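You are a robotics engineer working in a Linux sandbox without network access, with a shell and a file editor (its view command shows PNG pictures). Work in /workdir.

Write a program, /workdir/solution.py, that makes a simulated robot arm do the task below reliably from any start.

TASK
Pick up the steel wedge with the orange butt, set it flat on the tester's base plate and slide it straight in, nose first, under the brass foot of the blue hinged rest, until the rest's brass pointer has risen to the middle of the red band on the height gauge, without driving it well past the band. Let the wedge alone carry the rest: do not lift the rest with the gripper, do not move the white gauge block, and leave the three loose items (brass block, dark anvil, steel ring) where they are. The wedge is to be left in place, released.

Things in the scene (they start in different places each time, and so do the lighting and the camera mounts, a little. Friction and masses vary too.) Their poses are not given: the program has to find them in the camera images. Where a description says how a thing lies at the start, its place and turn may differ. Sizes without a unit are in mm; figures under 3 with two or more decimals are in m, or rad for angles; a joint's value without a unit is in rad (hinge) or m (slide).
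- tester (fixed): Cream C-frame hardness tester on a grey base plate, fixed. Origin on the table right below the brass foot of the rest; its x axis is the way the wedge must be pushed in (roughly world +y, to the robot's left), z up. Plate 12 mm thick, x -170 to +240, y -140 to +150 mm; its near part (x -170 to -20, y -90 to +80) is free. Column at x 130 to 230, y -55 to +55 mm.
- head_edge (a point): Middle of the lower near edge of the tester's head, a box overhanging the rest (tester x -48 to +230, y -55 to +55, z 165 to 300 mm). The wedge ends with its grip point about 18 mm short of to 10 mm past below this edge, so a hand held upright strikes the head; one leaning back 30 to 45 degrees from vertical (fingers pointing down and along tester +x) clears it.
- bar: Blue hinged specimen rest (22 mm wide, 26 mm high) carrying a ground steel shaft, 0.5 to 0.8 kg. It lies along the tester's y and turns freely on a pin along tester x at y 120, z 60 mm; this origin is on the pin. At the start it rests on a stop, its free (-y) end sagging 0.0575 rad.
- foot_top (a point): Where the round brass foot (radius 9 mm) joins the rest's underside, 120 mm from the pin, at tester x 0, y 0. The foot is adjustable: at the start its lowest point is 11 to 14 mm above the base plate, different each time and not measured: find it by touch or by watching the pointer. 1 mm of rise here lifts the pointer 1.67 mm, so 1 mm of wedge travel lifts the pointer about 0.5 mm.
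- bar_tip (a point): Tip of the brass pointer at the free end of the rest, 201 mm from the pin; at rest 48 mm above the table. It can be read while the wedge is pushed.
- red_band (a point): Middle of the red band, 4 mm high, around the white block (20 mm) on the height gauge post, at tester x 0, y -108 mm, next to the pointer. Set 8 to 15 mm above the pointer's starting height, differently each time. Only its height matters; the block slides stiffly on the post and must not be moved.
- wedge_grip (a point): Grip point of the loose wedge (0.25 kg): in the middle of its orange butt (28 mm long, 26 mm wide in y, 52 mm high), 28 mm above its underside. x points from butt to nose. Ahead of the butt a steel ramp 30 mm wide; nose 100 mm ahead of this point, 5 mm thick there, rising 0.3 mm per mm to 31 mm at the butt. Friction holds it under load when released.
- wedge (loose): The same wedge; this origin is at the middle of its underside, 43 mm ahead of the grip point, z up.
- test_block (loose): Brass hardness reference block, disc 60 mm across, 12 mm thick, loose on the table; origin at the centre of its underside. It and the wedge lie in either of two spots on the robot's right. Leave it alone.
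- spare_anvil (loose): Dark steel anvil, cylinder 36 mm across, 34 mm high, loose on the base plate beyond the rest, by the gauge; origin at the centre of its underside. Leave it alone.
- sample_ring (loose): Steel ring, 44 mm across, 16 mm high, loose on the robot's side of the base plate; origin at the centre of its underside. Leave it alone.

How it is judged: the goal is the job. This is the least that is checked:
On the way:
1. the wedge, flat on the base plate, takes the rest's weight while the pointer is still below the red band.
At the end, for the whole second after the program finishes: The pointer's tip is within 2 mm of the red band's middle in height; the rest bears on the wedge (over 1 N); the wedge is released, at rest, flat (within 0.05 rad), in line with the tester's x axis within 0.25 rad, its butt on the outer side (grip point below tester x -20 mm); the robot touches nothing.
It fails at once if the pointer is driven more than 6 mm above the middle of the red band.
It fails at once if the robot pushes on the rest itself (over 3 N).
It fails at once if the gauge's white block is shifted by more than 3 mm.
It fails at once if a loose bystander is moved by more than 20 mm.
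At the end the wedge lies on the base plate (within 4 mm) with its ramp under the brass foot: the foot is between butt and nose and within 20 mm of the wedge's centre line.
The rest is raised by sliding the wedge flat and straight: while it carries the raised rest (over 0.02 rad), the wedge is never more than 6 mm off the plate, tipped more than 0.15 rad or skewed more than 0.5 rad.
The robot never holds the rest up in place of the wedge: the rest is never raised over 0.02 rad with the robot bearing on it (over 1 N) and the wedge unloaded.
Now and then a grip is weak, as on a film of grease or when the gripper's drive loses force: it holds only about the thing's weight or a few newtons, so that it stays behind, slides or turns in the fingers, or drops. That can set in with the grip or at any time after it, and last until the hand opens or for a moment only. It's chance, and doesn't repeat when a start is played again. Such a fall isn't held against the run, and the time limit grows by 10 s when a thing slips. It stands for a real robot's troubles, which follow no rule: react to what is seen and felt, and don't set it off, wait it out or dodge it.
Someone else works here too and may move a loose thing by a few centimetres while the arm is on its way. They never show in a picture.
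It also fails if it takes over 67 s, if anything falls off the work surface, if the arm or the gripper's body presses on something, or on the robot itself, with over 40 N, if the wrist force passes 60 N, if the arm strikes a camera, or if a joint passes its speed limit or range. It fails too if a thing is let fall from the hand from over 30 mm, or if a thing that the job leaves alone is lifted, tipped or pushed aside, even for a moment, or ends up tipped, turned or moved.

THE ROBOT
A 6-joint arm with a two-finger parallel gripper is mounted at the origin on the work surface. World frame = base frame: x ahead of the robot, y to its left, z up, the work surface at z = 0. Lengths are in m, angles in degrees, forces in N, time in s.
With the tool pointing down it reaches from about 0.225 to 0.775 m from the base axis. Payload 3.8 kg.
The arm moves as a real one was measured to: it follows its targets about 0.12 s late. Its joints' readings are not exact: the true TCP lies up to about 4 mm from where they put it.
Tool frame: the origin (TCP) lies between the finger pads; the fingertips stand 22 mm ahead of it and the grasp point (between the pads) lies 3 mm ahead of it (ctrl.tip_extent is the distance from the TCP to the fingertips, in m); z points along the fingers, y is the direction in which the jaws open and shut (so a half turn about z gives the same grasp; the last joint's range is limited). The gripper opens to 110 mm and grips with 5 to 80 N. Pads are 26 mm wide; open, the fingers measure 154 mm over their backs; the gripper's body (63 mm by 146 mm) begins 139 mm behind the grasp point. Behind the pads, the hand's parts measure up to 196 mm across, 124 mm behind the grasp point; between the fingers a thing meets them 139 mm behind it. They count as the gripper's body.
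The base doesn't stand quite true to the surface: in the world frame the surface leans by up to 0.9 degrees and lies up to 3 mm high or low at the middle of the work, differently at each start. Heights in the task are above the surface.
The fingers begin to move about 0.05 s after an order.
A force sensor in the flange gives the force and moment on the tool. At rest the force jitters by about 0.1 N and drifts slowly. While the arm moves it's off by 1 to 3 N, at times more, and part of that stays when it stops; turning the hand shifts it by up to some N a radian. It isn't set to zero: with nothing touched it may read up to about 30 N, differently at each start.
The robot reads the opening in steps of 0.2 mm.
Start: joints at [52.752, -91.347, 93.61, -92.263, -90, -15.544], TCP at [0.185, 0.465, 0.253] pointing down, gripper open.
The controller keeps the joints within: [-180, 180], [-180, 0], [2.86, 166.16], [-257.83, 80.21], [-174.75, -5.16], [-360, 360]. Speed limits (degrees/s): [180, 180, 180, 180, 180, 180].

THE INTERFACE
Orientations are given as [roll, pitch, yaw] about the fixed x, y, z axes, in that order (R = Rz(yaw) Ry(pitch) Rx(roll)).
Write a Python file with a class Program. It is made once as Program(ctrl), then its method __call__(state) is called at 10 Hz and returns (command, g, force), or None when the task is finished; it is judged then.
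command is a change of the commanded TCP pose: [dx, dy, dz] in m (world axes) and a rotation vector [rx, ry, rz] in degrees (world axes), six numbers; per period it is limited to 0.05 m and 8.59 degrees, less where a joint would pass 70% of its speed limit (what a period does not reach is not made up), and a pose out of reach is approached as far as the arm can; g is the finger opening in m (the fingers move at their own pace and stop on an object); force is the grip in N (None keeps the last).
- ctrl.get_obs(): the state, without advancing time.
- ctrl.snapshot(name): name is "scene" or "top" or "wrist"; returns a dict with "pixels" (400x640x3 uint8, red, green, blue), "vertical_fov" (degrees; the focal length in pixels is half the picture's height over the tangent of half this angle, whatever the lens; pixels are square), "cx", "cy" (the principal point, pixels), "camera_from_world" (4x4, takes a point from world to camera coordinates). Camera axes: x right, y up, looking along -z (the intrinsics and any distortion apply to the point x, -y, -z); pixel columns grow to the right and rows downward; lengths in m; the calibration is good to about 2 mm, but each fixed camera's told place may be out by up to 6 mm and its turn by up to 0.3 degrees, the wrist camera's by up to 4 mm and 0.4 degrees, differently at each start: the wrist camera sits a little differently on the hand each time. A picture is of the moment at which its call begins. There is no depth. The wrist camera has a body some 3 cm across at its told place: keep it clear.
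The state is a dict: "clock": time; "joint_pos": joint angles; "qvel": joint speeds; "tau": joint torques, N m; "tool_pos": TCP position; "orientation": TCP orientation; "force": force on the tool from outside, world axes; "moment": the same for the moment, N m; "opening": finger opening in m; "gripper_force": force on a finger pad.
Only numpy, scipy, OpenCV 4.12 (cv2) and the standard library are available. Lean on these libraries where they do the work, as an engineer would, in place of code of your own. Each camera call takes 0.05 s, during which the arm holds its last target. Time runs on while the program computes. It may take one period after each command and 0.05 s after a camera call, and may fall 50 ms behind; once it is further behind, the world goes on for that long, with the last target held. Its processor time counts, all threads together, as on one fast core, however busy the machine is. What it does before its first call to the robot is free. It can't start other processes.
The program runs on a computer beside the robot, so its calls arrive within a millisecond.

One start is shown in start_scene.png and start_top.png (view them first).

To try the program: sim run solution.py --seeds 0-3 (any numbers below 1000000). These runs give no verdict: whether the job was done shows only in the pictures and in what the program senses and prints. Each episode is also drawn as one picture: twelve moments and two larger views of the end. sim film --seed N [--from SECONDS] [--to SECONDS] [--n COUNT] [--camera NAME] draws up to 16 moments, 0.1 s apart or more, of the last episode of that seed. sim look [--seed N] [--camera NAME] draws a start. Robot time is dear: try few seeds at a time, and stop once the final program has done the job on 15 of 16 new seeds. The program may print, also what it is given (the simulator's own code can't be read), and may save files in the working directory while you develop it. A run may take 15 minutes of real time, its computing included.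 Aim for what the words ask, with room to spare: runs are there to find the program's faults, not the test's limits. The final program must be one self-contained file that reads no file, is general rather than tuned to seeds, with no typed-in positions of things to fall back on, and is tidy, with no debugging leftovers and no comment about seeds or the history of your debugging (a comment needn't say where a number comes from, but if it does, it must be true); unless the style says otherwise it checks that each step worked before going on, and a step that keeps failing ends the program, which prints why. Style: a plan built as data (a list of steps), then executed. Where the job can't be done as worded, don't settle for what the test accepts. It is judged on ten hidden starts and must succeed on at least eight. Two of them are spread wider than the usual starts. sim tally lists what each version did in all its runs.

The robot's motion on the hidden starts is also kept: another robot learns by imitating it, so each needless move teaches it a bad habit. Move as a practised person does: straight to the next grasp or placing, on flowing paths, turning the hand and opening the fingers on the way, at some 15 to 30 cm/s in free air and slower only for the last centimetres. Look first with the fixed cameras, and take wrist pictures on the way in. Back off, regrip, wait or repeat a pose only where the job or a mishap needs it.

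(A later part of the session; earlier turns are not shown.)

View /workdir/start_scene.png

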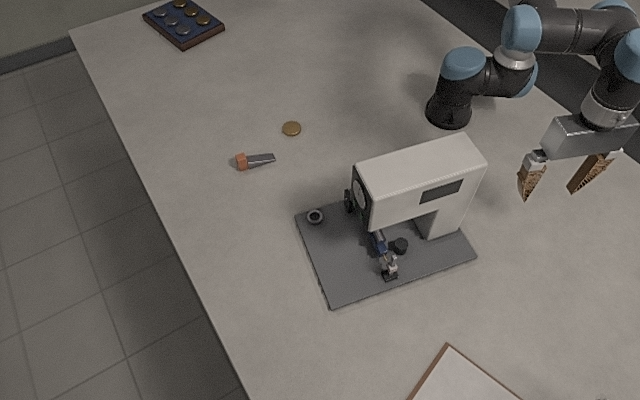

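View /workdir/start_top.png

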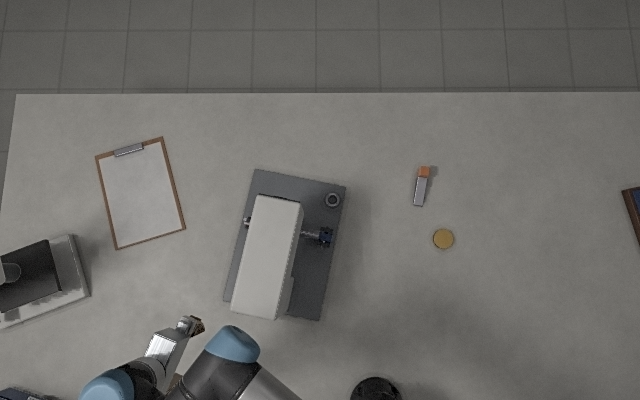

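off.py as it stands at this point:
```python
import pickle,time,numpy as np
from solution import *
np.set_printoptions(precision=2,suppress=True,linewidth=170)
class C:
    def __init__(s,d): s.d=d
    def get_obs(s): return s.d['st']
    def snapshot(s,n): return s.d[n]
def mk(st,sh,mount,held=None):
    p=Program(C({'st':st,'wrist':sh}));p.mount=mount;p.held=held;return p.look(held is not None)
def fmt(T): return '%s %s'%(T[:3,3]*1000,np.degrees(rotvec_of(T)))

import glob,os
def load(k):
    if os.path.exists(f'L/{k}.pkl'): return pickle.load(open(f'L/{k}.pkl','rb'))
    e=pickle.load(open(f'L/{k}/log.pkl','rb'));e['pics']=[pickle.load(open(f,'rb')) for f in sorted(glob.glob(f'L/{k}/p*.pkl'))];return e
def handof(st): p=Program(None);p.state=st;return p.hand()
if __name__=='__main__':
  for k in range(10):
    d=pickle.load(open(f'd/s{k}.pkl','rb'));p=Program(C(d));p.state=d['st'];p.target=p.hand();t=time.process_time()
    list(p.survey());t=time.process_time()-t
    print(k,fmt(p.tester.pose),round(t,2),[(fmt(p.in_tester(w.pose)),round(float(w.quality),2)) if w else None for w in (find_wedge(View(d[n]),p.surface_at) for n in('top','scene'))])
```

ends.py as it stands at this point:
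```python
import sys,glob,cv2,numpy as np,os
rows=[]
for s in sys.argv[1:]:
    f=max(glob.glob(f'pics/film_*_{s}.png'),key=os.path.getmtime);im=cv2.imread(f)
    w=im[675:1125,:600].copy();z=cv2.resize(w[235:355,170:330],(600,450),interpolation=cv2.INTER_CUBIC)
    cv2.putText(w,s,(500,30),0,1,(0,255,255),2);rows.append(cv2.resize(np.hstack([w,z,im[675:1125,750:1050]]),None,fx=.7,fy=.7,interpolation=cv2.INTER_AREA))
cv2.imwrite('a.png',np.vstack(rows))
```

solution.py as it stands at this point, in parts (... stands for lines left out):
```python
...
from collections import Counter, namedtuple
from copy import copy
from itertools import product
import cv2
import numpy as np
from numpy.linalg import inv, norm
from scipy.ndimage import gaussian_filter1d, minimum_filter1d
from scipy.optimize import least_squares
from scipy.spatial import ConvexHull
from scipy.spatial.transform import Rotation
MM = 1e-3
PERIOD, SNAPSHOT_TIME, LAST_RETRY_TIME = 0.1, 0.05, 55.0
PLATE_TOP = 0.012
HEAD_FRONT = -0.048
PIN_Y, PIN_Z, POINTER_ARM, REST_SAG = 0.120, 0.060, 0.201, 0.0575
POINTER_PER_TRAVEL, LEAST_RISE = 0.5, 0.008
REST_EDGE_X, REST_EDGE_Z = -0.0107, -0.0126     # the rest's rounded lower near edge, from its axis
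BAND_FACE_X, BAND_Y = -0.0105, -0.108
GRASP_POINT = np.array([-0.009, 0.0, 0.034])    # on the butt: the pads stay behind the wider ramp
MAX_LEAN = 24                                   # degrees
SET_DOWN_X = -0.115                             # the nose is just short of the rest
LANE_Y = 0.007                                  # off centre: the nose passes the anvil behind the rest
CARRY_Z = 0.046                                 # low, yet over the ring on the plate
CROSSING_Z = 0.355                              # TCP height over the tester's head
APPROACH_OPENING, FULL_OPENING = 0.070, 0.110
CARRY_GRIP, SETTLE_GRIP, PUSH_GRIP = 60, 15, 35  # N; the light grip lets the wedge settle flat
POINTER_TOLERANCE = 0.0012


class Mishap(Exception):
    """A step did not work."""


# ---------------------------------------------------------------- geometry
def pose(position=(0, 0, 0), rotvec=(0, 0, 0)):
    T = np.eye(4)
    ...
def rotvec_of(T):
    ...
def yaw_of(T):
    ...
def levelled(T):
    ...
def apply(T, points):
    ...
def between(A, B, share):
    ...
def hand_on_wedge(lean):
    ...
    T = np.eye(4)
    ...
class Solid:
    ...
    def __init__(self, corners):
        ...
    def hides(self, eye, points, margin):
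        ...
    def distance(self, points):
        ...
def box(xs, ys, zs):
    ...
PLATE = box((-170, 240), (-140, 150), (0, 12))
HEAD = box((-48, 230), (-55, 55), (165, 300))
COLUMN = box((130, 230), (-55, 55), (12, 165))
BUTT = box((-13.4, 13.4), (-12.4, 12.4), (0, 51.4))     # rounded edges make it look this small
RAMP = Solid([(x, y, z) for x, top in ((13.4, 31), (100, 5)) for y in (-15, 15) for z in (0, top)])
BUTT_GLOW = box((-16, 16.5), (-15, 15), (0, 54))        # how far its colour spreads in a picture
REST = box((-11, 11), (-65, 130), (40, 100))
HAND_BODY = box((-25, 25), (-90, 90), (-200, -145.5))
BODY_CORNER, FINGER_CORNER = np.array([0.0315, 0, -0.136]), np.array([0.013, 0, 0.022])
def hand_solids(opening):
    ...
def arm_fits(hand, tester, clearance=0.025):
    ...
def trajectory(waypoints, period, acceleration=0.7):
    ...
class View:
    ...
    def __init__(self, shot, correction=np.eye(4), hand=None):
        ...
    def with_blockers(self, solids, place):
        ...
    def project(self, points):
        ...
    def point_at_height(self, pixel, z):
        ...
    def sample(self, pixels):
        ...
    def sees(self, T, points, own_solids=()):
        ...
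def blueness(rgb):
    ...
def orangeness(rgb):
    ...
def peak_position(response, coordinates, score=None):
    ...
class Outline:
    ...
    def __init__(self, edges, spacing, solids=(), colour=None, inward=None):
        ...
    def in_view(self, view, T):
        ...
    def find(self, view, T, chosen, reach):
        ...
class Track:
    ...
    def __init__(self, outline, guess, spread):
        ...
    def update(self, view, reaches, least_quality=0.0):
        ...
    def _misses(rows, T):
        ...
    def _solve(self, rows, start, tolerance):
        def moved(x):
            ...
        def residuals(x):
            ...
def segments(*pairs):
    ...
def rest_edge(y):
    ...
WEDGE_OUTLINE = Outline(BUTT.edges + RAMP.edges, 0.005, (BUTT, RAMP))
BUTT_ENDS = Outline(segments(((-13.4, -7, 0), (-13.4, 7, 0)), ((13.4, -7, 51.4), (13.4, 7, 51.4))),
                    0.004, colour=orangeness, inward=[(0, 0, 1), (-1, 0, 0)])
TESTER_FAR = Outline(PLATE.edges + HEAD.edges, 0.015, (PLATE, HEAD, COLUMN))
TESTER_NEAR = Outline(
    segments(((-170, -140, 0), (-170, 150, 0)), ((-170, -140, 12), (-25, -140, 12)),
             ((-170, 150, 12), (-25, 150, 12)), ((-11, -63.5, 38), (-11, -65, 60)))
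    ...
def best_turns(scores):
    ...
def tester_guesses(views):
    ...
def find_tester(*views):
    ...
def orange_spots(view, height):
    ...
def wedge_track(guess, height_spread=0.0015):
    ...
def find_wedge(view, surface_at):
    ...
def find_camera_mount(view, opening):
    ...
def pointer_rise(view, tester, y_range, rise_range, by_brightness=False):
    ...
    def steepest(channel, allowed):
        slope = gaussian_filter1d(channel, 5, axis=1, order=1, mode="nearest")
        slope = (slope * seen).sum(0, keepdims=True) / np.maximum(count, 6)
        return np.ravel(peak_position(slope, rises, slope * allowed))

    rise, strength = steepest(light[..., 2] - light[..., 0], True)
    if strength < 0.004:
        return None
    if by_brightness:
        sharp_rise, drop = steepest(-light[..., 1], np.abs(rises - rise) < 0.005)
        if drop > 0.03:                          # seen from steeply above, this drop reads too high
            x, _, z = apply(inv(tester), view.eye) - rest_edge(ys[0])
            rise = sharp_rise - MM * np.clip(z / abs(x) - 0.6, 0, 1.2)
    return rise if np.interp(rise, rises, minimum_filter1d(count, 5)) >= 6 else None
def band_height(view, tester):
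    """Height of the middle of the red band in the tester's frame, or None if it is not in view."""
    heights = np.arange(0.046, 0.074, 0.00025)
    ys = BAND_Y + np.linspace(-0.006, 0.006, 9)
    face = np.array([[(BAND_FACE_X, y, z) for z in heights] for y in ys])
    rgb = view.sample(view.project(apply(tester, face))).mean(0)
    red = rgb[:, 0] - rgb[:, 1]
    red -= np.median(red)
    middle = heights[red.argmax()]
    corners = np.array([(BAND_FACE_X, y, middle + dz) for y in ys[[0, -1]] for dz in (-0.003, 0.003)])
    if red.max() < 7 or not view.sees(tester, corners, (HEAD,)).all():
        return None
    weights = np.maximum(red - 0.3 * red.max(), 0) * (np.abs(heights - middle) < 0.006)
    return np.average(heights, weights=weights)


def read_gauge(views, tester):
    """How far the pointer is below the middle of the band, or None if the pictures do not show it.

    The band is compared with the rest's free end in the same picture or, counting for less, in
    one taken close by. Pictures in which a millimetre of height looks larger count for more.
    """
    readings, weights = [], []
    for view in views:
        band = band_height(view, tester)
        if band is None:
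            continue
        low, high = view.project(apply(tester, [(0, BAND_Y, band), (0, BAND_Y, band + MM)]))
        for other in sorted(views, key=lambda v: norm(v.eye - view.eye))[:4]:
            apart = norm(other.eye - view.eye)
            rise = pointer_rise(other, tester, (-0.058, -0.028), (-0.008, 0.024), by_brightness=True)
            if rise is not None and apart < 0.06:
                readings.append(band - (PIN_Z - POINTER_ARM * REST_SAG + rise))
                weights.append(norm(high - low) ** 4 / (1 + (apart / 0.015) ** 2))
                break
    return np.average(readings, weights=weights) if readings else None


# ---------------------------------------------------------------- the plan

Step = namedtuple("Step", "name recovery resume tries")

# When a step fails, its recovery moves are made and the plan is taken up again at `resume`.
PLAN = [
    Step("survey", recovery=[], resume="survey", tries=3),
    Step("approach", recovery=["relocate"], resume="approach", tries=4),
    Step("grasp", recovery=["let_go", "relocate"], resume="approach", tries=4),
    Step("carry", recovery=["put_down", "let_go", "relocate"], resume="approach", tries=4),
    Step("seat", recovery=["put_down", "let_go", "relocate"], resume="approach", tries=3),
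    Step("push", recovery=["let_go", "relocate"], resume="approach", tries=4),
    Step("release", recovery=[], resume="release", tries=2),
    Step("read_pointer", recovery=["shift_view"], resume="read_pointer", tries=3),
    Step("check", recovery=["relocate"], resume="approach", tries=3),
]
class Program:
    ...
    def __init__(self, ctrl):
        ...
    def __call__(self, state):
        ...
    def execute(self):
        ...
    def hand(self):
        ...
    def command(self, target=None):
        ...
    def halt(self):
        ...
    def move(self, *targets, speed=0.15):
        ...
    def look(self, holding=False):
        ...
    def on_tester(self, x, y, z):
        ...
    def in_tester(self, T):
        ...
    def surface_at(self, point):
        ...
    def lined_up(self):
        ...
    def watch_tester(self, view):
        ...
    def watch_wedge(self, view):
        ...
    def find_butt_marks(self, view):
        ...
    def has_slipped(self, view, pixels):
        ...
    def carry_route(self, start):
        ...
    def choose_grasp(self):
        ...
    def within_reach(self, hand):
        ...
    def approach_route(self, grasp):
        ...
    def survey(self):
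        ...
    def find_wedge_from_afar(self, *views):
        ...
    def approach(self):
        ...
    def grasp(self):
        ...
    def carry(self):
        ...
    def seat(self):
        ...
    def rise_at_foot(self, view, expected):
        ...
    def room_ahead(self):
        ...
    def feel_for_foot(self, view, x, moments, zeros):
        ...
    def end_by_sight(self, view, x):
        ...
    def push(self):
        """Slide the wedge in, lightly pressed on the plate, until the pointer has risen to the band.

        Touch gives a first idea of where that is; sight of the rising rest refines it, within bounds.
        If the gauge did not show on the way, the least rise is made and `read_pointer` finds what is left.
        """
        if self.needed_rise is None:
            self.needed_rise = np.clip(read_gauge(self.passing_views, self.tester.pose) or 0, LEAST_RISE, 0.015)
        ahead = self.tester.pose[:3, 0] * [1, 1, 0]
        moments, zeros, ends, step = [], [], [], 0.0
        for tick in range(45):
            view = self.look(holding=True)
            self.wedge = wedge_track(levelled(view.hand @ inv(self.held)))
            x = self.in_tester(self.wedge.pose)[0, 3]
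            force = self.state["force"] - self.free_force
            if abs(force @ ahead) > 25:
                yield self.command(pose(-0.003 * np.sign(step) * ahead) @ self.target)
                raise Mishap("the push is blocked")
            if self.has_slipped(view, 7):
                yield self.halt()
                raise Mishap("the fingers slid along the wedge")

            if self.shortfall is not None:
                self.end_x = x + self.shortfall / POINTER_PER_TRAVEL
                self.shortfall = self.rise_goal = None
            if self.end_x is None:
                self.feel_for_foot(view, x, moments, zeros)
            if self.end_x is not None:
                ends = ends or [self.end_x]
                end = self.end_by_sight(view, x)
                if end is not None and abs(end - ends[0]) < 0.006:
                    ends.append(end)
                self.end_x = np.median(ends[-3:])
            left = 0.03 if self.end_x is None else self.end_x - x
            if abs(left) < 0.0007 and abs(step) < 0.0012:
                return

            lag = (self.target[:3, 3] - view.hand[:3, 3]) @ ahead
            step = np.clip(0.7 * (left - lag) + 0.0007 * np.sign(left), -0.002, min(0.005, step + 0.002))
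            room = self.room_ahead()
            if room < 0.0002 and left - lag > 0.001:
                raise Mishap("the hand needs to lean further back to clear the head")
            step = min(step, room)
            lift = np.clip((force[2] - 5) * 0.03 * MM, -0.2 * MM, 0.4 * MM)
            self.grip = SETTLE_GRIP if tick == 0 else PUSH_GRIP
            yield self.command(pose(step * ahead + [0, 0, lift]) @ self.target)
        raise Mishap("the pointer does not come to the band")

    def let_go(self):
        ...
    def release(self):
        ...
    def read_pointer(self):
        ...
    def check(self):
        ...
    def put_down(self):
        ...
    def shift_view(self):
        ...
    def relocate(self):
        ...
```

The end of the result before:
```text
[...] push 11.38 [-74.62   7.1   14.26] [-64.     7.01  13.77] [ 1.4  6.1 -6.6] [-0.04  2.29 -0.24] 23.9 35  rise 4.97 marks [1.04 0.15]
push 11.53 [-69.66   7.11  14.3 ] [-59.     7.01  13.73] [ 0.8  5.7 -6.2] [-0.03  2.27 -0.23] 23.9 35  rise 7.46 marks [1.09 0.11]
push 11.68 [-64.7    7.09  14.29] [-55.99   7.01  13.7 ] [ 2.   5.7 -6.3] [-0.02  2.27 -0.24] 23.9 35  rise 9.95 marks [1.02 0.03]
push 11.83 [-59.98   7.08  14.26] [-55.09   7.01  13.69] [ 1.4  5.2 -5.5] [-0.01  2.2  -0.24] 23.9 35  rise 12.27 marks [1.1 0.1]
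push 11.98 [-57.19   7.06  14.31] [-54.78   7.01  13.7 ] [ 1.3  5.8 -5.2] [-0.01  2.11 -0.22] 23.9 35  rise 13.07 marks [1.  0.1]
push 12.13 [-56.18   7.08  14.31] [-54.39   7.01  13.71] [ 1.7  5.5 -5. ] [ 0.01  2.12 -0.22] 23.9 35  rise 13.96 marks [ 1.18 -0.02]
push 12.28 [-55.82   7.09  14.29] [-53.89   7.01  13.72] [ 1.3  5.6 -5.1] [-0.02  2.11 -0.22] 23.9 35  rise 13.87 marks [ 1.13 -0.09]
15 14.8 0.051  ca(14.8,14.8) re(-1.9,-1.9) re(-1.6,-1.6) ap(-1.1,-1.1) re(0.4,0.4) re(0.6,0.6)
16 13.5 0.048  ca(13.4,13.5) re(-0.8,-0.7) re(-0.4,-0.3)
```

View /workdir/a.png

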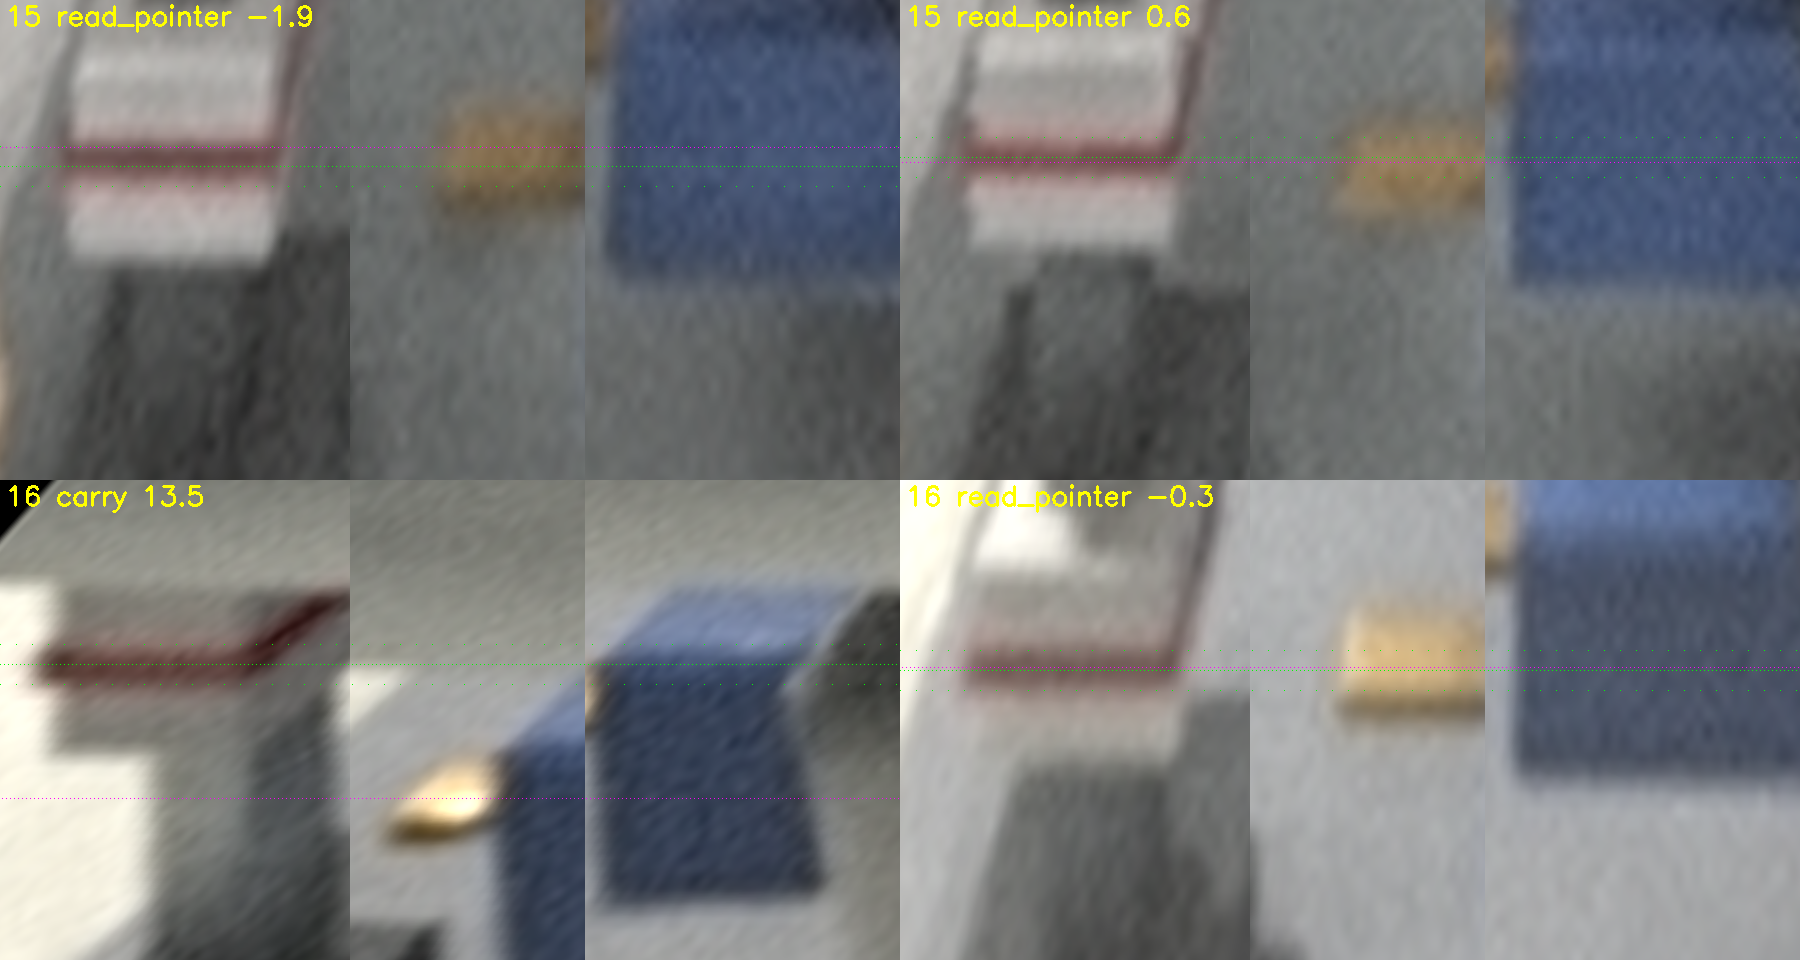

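```bash
cd /workdir && python3 - <<'EOF'
s=open('solution.py').read()
def rep(a,b,n=1):
    global s
    assert s.count(a)==n,(a,s.count(a)); s=s.replace(a,b)
rep("""        if drop > 0.03:                          # seen from steeply above, this drop reads too high
            x, _, z = apply(inv(tester), view.eye) - rest_edge(ys[0])
            rise = sharp_rise - MM * np.clip(z / abs(x) - 0.6, 0, 1.2)
""","""        if drop > 0.01 + 4 * abs(sharp_rise - rise):
            x, _, z = apply(inv(tester), view.eye) - rest_edge(ys[0])
            rise = sharp_rise - MM * np.clip(z / abs(x) - 0.6, 0, 1.2)    # it reads high from above
""")
rep("""    weights = np.maximum(red - 0.3 * red.max(), 0) * (np.abs(heights - middle) < 0.006)
    return np.average(heights, weights=weights)
""","""    # Colour finds the band; its darkness on the white block places it more exactly.
    dip = gaussian_filter1d(rgb[None, :, 1], 6, order=2, mode="nearest")
    return peak_position(dip, heights, dip * (np.abs(heights - middle) < 0.003))[0][0]
""")
open('v6.py','w').write(s)
EOF
cat > t20.py <<'EOF'
from off import *
import solution,v6
E={0:[],1:[]};Dv=[]
for k in (1,2,3,5,6,7,9,10,12,13,15,16,8,11):
    e=load(k);T=e['tester'];V=[];C_=[];s=''
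    for tag,n,st,sh in e['pics']:
        if n!='wrist':continue
        v=mk(st,sh,e['mount'],e['held'] if tag=='carry' else None)
        if tag in('approach','carry') and not C_ and apply(inv(T),v.eye)[0]<-.1:V.append(v)
        if tag in('check','read_pointer'):C_.append(v)
    for m in(solution,v6):
        g=m.read_gauge(V,T);s+=' | need %.1f chk %s band %s'%(g*1e3,np.array([m.read_gauge([c],T) or np.nan for c in C_])*1e3,np.array([m.band_height(c,T) or np.nan for c in C_[:2]])*1e3)
    print(k,s)
EOF
python3 t20.py
```

```text
1  | need 9.1 chk [-0.   -0.14] band [56.25 56.08] | need 8.8 chk [-0.27 -0.03] band [55.98 56.19]
2  | need 8.7 chk [-0.74 -0.54] band [56.86 57.22] | need 8.3 chk [-0.7  -1.23] band [56.9  56.53]
3  | need 8.6 chk [-0.69 -0.62] band [57.75 57.8 ] | need 8.8 chk [-2.03 -2.25] band [57.36 57.58]
5  | need 8.5 chk [-0.42 -0.37] band [57.72 57.92] | need 8.6 chk [-0.06  0.06] band [58.08 58.35]
6  | need 14.4 chk [ 0.03 -0.32] band [61.65 61.24] | need 14.0 chk [-0.51 -0.18] band [61.11 61.38]
7  | need 8.8 chk [-0.6 -0.4] band [57.66 57.93] | need 8.4 chk [-0.29 -0.74] band [57.97 57.59]
9  | need 8.1 chk [-0.65 -0.61] band [56.22 56.25] | need 8.2 chk [-0.6  -0.41] band [56.26 56.46]
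10  | need 9.4 chk [-0.88 -1.07] band [57.86 57.68] | need 9.0 chk [-1.48 -1.2 ] band [57.27 57.54]
12  | need 14.0 chk [-0.4  -0.42] band [61.02 60.95] | need 13.8 chk [-0.33 -0.31] band [61.09 61.06]
13  | need 13.3 chk [-0.28 -0.4 ] band [62.12 62.03] | need 13.0 chk [-0.03 -0.15] band [62.37 62.29]
15  | need 14.8 chk [-1.93 -1.65  0.43  0.56] band [63.35 63.36] | need 14.5 chk [-1.31 -1.64  0.42  0.26] band [63.98 64.  ]
16  | need 13.5 chk [-0.65 -0.34] band [60.68 60.96] | need 13.1 chk [ 0.01 -0.14] band [61.34 61.15]
8  | need 13.5 chk [6.03 6.04 5.29 5.44 6.38 6.51] band [61.45 61.61] | need 13.1 chk [5.91 6.14 5.49 5.3  6.12 6.26] band [61.33 61.71]
11  | need 13.5 chk [-2.01 -2.64  0.82  0.84] band [61.21 60.96] | need 13.8 chk [-2.68 -2.31  0.59  0.59] band [60.55 61.29]
```

```bash
cd /workdir && python3 - <<'EOF'
s=open('solution.py').read()
def rep(a,b,n=1):
    global s
    assert s.count(a)==n,(a,s.count(a)); s=s.replace(a,b)
rep("POINTER_TOLERANCE = 0.0012\n","POINTER_TOLERANCE, READING_ERROR = 0.0015, 0.0005\n")
rep("""            if self.shortfall is not None:
                self.end_x = x + self.shortfall / POINTER_PER_TRAVEL
""","""            if self.shortfall is not None:                   # correct only what is surely amiss
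                amiss = self.shortfall - np.copysign(READING_ERROR, self.shortfall)
                self.end_x = x + amiss / POINTER_PER_TRAVEL
""")
open('solution.py','w').write(s)
EOF
awk 'length>110{print FNR": "length}' solution.py; sed -n 22,42p solution.py; sim run solution.py --seeds 400-403 | grep -v drawn; sim tally | tail -1; python3 ends.py 400 401 402 403
```

View /workdir/a.png

```text
891: 112

MM = 1e-3
PERIOD, SNAPSHOT_TIME, LAST_RETRY_TIME = 0.1, 0.05, 55.0

PLATE_TOP = 0.012
HEAD_FRONT = -0.048
PIN_Y, PIN_Z, POINTER_ARM, REST_SAG = 0.120, 0.060, 0.201, 0.0575
POINTER_PER_TRAVEL, LEAST_RISE = 0.5, 0.008
REST_EDGE_X, REST_EDGE_Z = -0.0107, -0.0126     # the rest's rounded lower near edge, from its axis
BAND_FACE_X, BAND_Y = -0.0105, -0.108

GRASP_POINT = np.array([-0.009, 0.0, 0.034])    # on the butt: the pads stay behind the wider ramp
MAX_LEAN = 24                                   # degrees
SET_DOWN_X = -0.115                             # the nose is just short of the rest
LANE_Y = 0.007                                  # off centre: the nose passes the anvil behind the rest
CARRY_Z = 0.046                                 # low, yet over the ring on the plate
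CROSSING_Z = 0.355                              # TCP height over the tester's head
APPROACH_OPENING, FULL_OPENING = 0.070, 0.110
CARRY_GRIP, SETTLE_GRIP, PUSH_GRIP = 60, 15, 35  # N; the light grip lets the wedge settle flat
POINTER_TOLERANCE, READING_ERROR = 0.0015, 0.0005

seed 400: ran (15.37 s, 0.22 s of it while the program computed)
  peaks (forces smoothed over 0.04 s; joint_speed as a share of its limit): {'wrist_N': 12.13, 'joint_speed': 0.23}
  printed:
    Done: the pointer is +0.4 mm from the middle of the band.
seed 401: ran (15.07 s, 0.42 s of it while the program computed)
  peaks (forces smoothed over 0.04 s; joint_speed as a share of its limit): {'wrist_N': 13.64, 'joint_speed': 0.25}; upsets: ['wedge was moved 19 mm at 3.9 s']
  printed:
    Done: the pointer is +0.7 mm from the middle of the band.
seed 402: ran (15.17 s, 0.22 s of it while the program computed)
  peaks (forces smoothed over 0.04 s; joint_speed as a share of its limit): {'wrist_N': 12.81, 'joint_speed': 0.24}; upsets: ['wedge was moved 20 mm at 3.5 s']
  printed:
    Done: the pointer is +0.5 mm from the middle of the band.
seed 403: ran (15.37 s, 0.23 s of it while the program computed)
  peaks (forces smoothed over 0.04 s; joint_speed as a share of its limit): {'wrist_N': 8.07, 'joint_speed': 0.26}; upsets: ['wedge was moved 28 mm at 3.5 s']
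  printed:
    Done: the pointer is +0.4 mm from the middle of the band.
4 run
version 16, solution.py as it stands: 4 runs, on seeds 400-403; peak wrist force 14 N, highest fall 0 mm, largest shift of a thing to be left alone 0 mm
```

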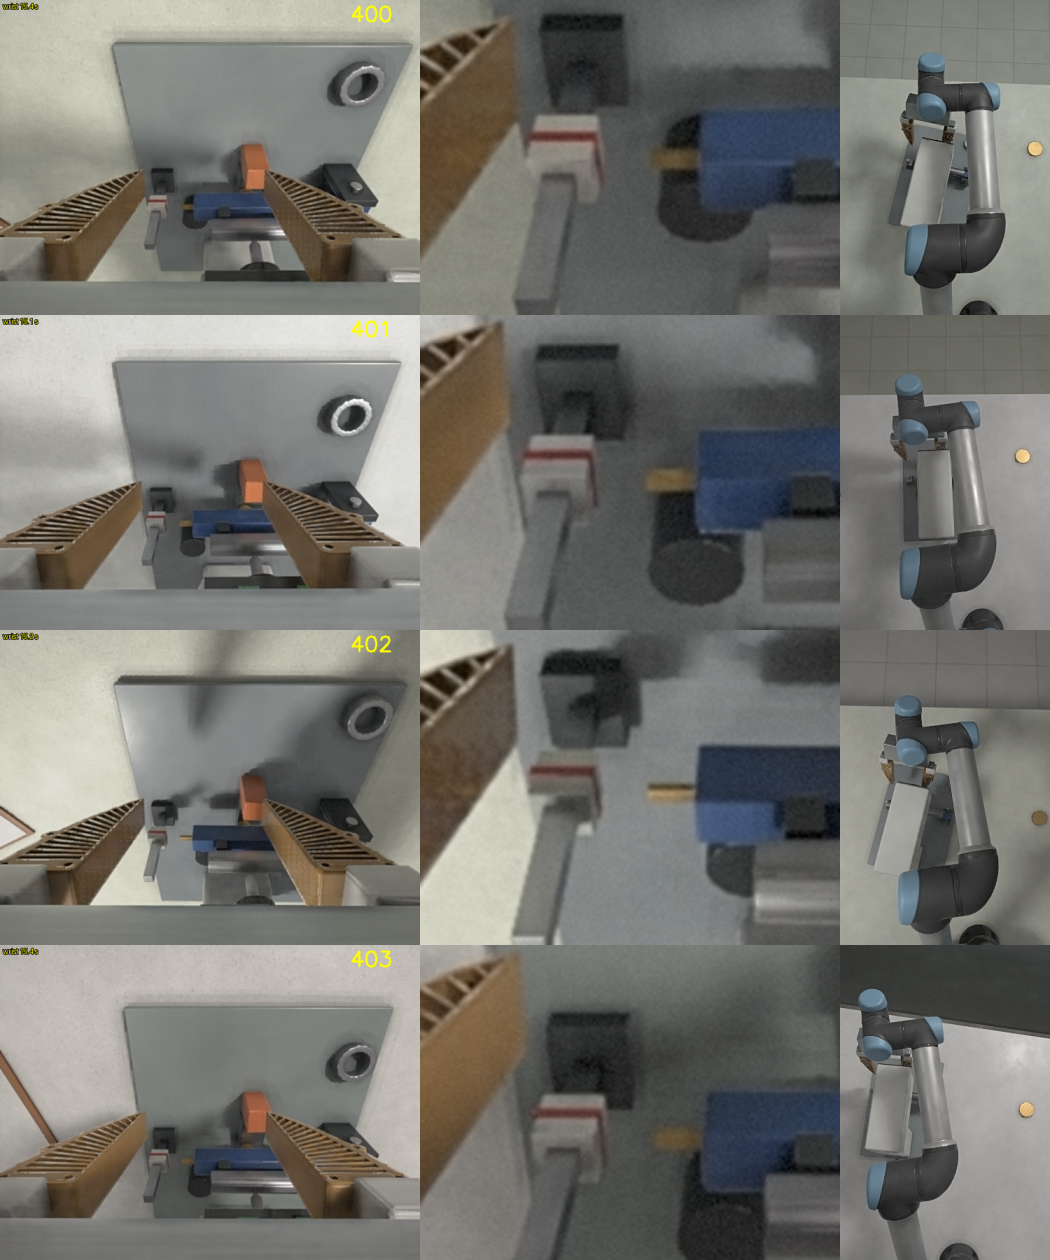

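```bash
cd /workdir && sim run solution.py --seeds 404-409 | grep -v drawn; sim tally | tail -1; python3 ends.py 404 405 406 407 408 409
```

View /workdir/a.png

```text
seed 404: ran (15.2 s, 0.2 s of it while the program computed)
  peaks (forces smoothed over 0.04 s; joint_speed as a share of its limit): {'wrist_N': 11.91, 'joint_speed': 0.27}; upsets: ['wedge was moved 27 mm at 3.6 s']
  printed:
    Done: the pointer is +0.3 mm from the middle of the band.
seed 405: ran (20.28 s, 0.28 s of it while the program computed)
  peaks (forces smoothed over 0.04 s; joint_speed as a share of its limit): {'wrist_N': 14.1, 'joint_speed': 0.25}
  printed:
    14.7 s, check: the pointer is +1.9 mm from the middle of the band
    Done: the pointer is -0.1 mm from the middle of the band.
seed 406: ran (20.06 s, 0.31 s of it while the program computed)
  peaks (forces smoothed over 0.04 s; joint_speed as a share of its limit): {'wrist_N': 16.01, 'joint_speed': 0.21}
  printed:
    6.7 s, carry: the wedge slipped in the fingers
    9.6 s, carry: the wedge slipped in the fingers
    Done: the pointer is +0.4 mm from the middle of the band.
seed 407: ran (14.57 s, 0.23 s of it while the program computed)
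  peaks (forces smoothed over 0.04 s; joint_speed as a share of its limit): {'wrist_N': 5.54, 'joint_speed': 0.31}
  printed:
    Done: the pointer is +0.5 mm from the middle of the band.
seed 408: ran (16.31 s, 0.21 s of it while the program computed)
  peaks (forces smoothed over 0.04 s; joint_speed as a share of its limit): {'wrist_N': 14.45, 'joint_speed': 0.38}; upsets: ['wedge was moved 26 mm at 3.7 s']
  printed:
    Done: the pointer is -0.1 mm from the middle of the band.
seed 409: ran (14.74 s, 0.29 s of it while the program computed)
  peaks (forces smoothed over 0.04 s; joint_speed as a share of its limit): {'wrist_N': 17.31, 'joint_speed': 0.19}
  printed:
    Done: the pointer is +0.5 mm from the middle of the band.
6 run
version 16, solution.py as it stands: 10 runs, on seeds 400-409; peak wrist force 17 N, highest fall 0 mm, largest shift of a thing to be left alone 0 mm
```

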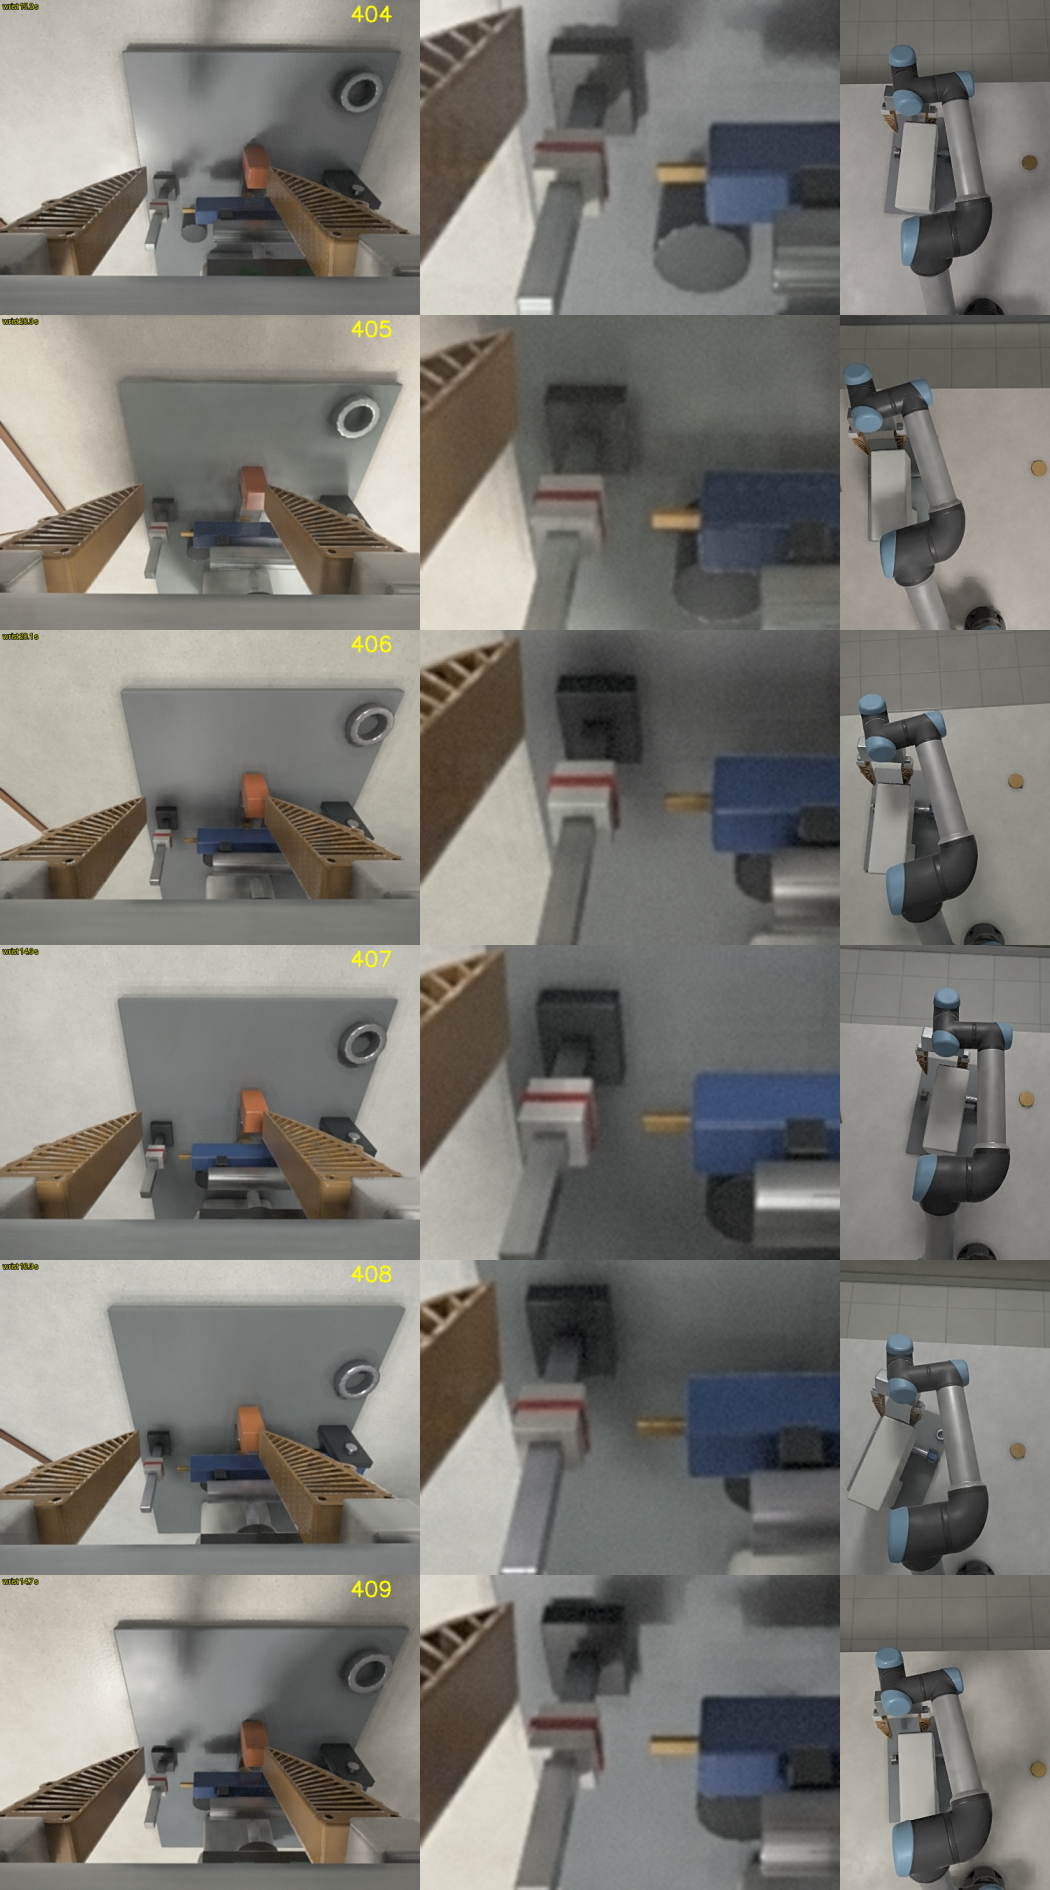

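```bash
cd /workdir && sim run solution.py --seeds 410-415 | grep -v drawn; sim tally | tail -1; python3 ends.py 410 411 412 413 414 415
```

View /workdir/a.png

```text
seed 410: ran (19.9 s, 0.3 s of it while the program computed)
  peaks (forces smoothed over 0.04 s; joint_speed as a share of its limit): {'wrist_N': 16.81, 'joint_speed': 0.27}
  printed:
    7.5 s, carry: the wedge slipped in the fingers
    Done: the pointer is +0.4 mm from the middle of the band.
seed 411: ran (16.29 s, 0.19 s of it while the program computed)
  peaks (forces smoothed over 0.04 s; joint_speed as a share of its limit): {'wrist_N': 13.68, 'joint_speed': 0.2}; upsets: ['wedge was moved 29 mm at 4.2 s']
  printed:
    Done: the pointer is +0.6 mm from the middle of the band.
seed 412: ran (16.29 s, 0.24 s of it while the program computed)
  peaks (forces smoothed over 0.04 s; joint_speed as a share of its limit): {'wrist_N': 14.9, 'joint_speed': 0.22}
  printed:
    Done: the pointer is +0.4 mm from the middle of the band.
seed 413: ran (16.12 s, 0.12 s of it while the program computed)
  peaks (forces smoothed over 0.04 s; joint_speed as a share of its limit): {'wrist_N': 9.69, 'joint_speed': 0.26}; upsets: ['wedge was moved 29 mm at 4.1 s']
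  printed:
    Done: the pointer is +0.3 mm from the middle of the band.
seed 414: ran (15.02 s, 0.33 s of it while the program computed)
  peaks (forces smoothed over 0.04 s; joint_speed as a share of its limit): {'wrist_N': 15.56, 'joint_speed': 0.21}
  printed:
    Done: the pointer is +0.2 mm from the middle of the band.
seed 415: ran (15.62 s, 0.12 s of it while the program computed)
  peaks (forces smoothed over 0.04 s; joint_speed as a share of its limit): {'wrist_N': 10.98, 'joint_speed': 0.22}
  printed:
    Done: the pointer is +0.6 mm from the middle of the band.
6 run
version 16, solution.py as it stands: 16 runs, on seeds 400-415; peak wrist force 17 N, highest fall 0 mm, largest shift of a thing to be left alone 0 mm
```

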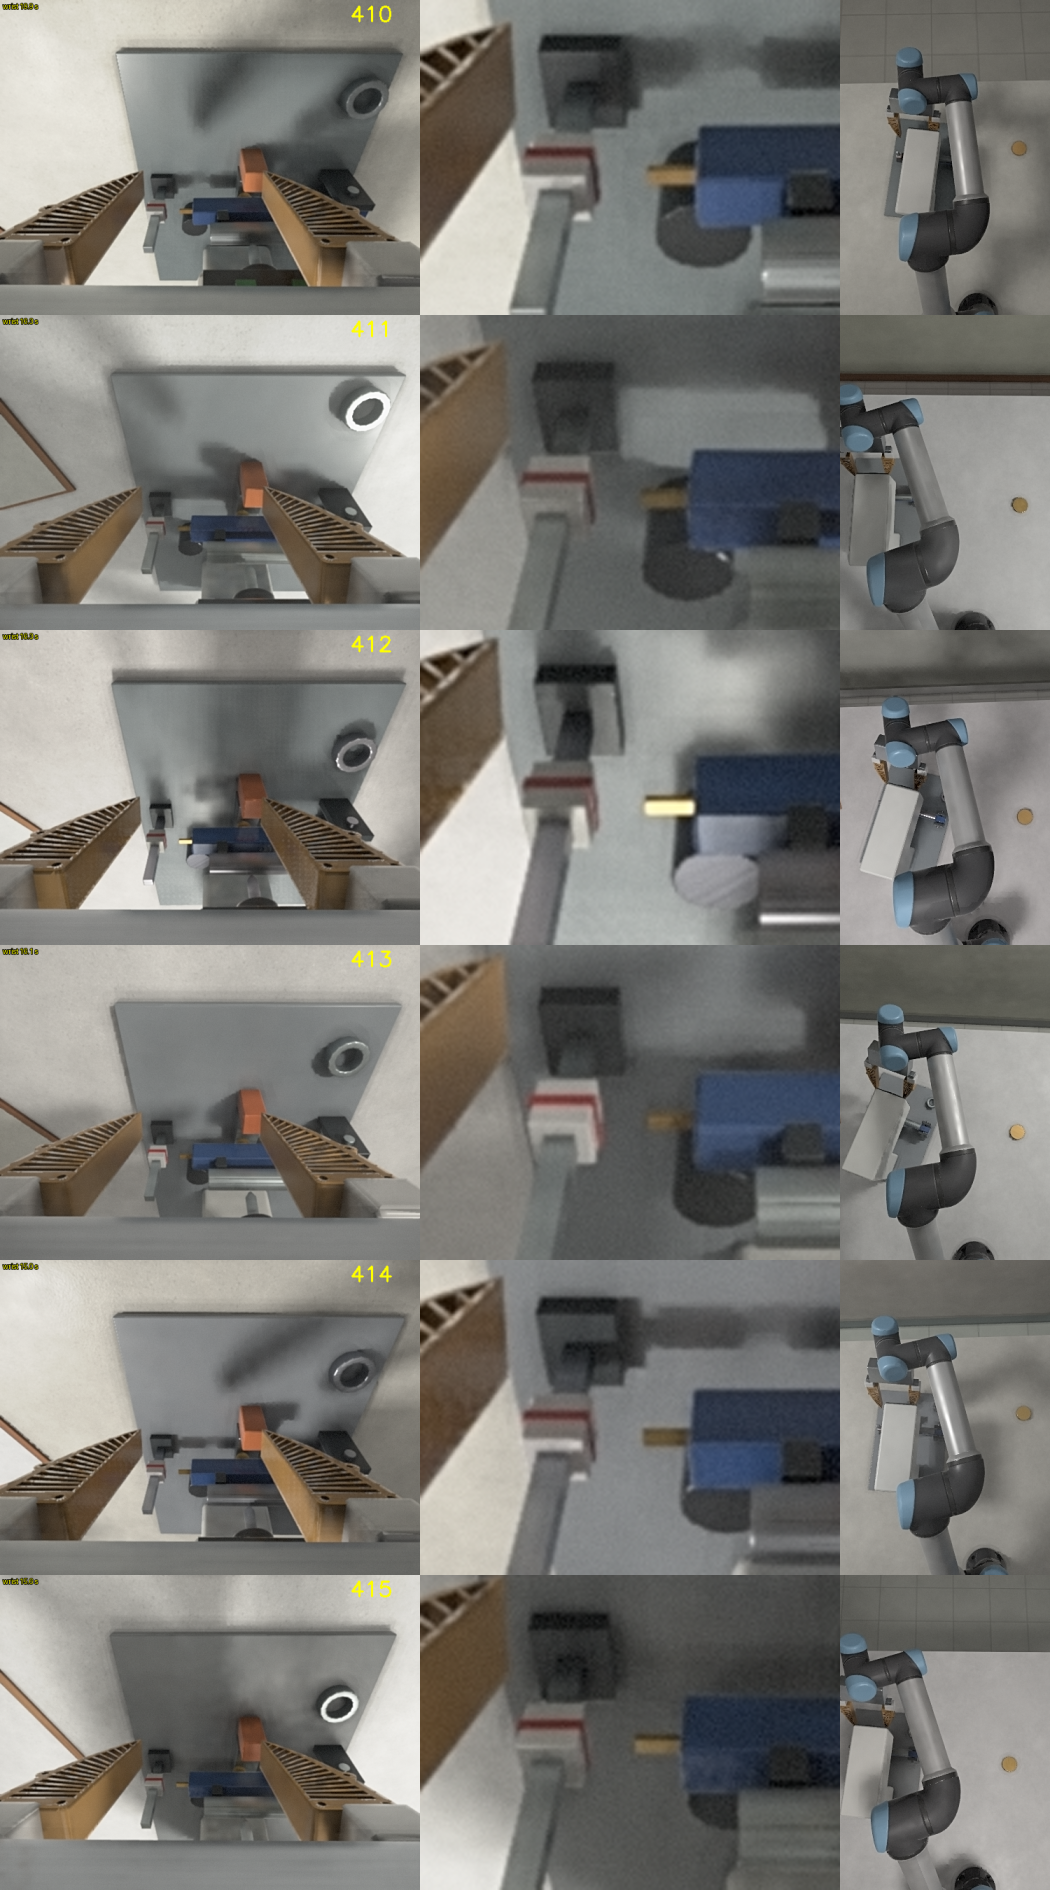

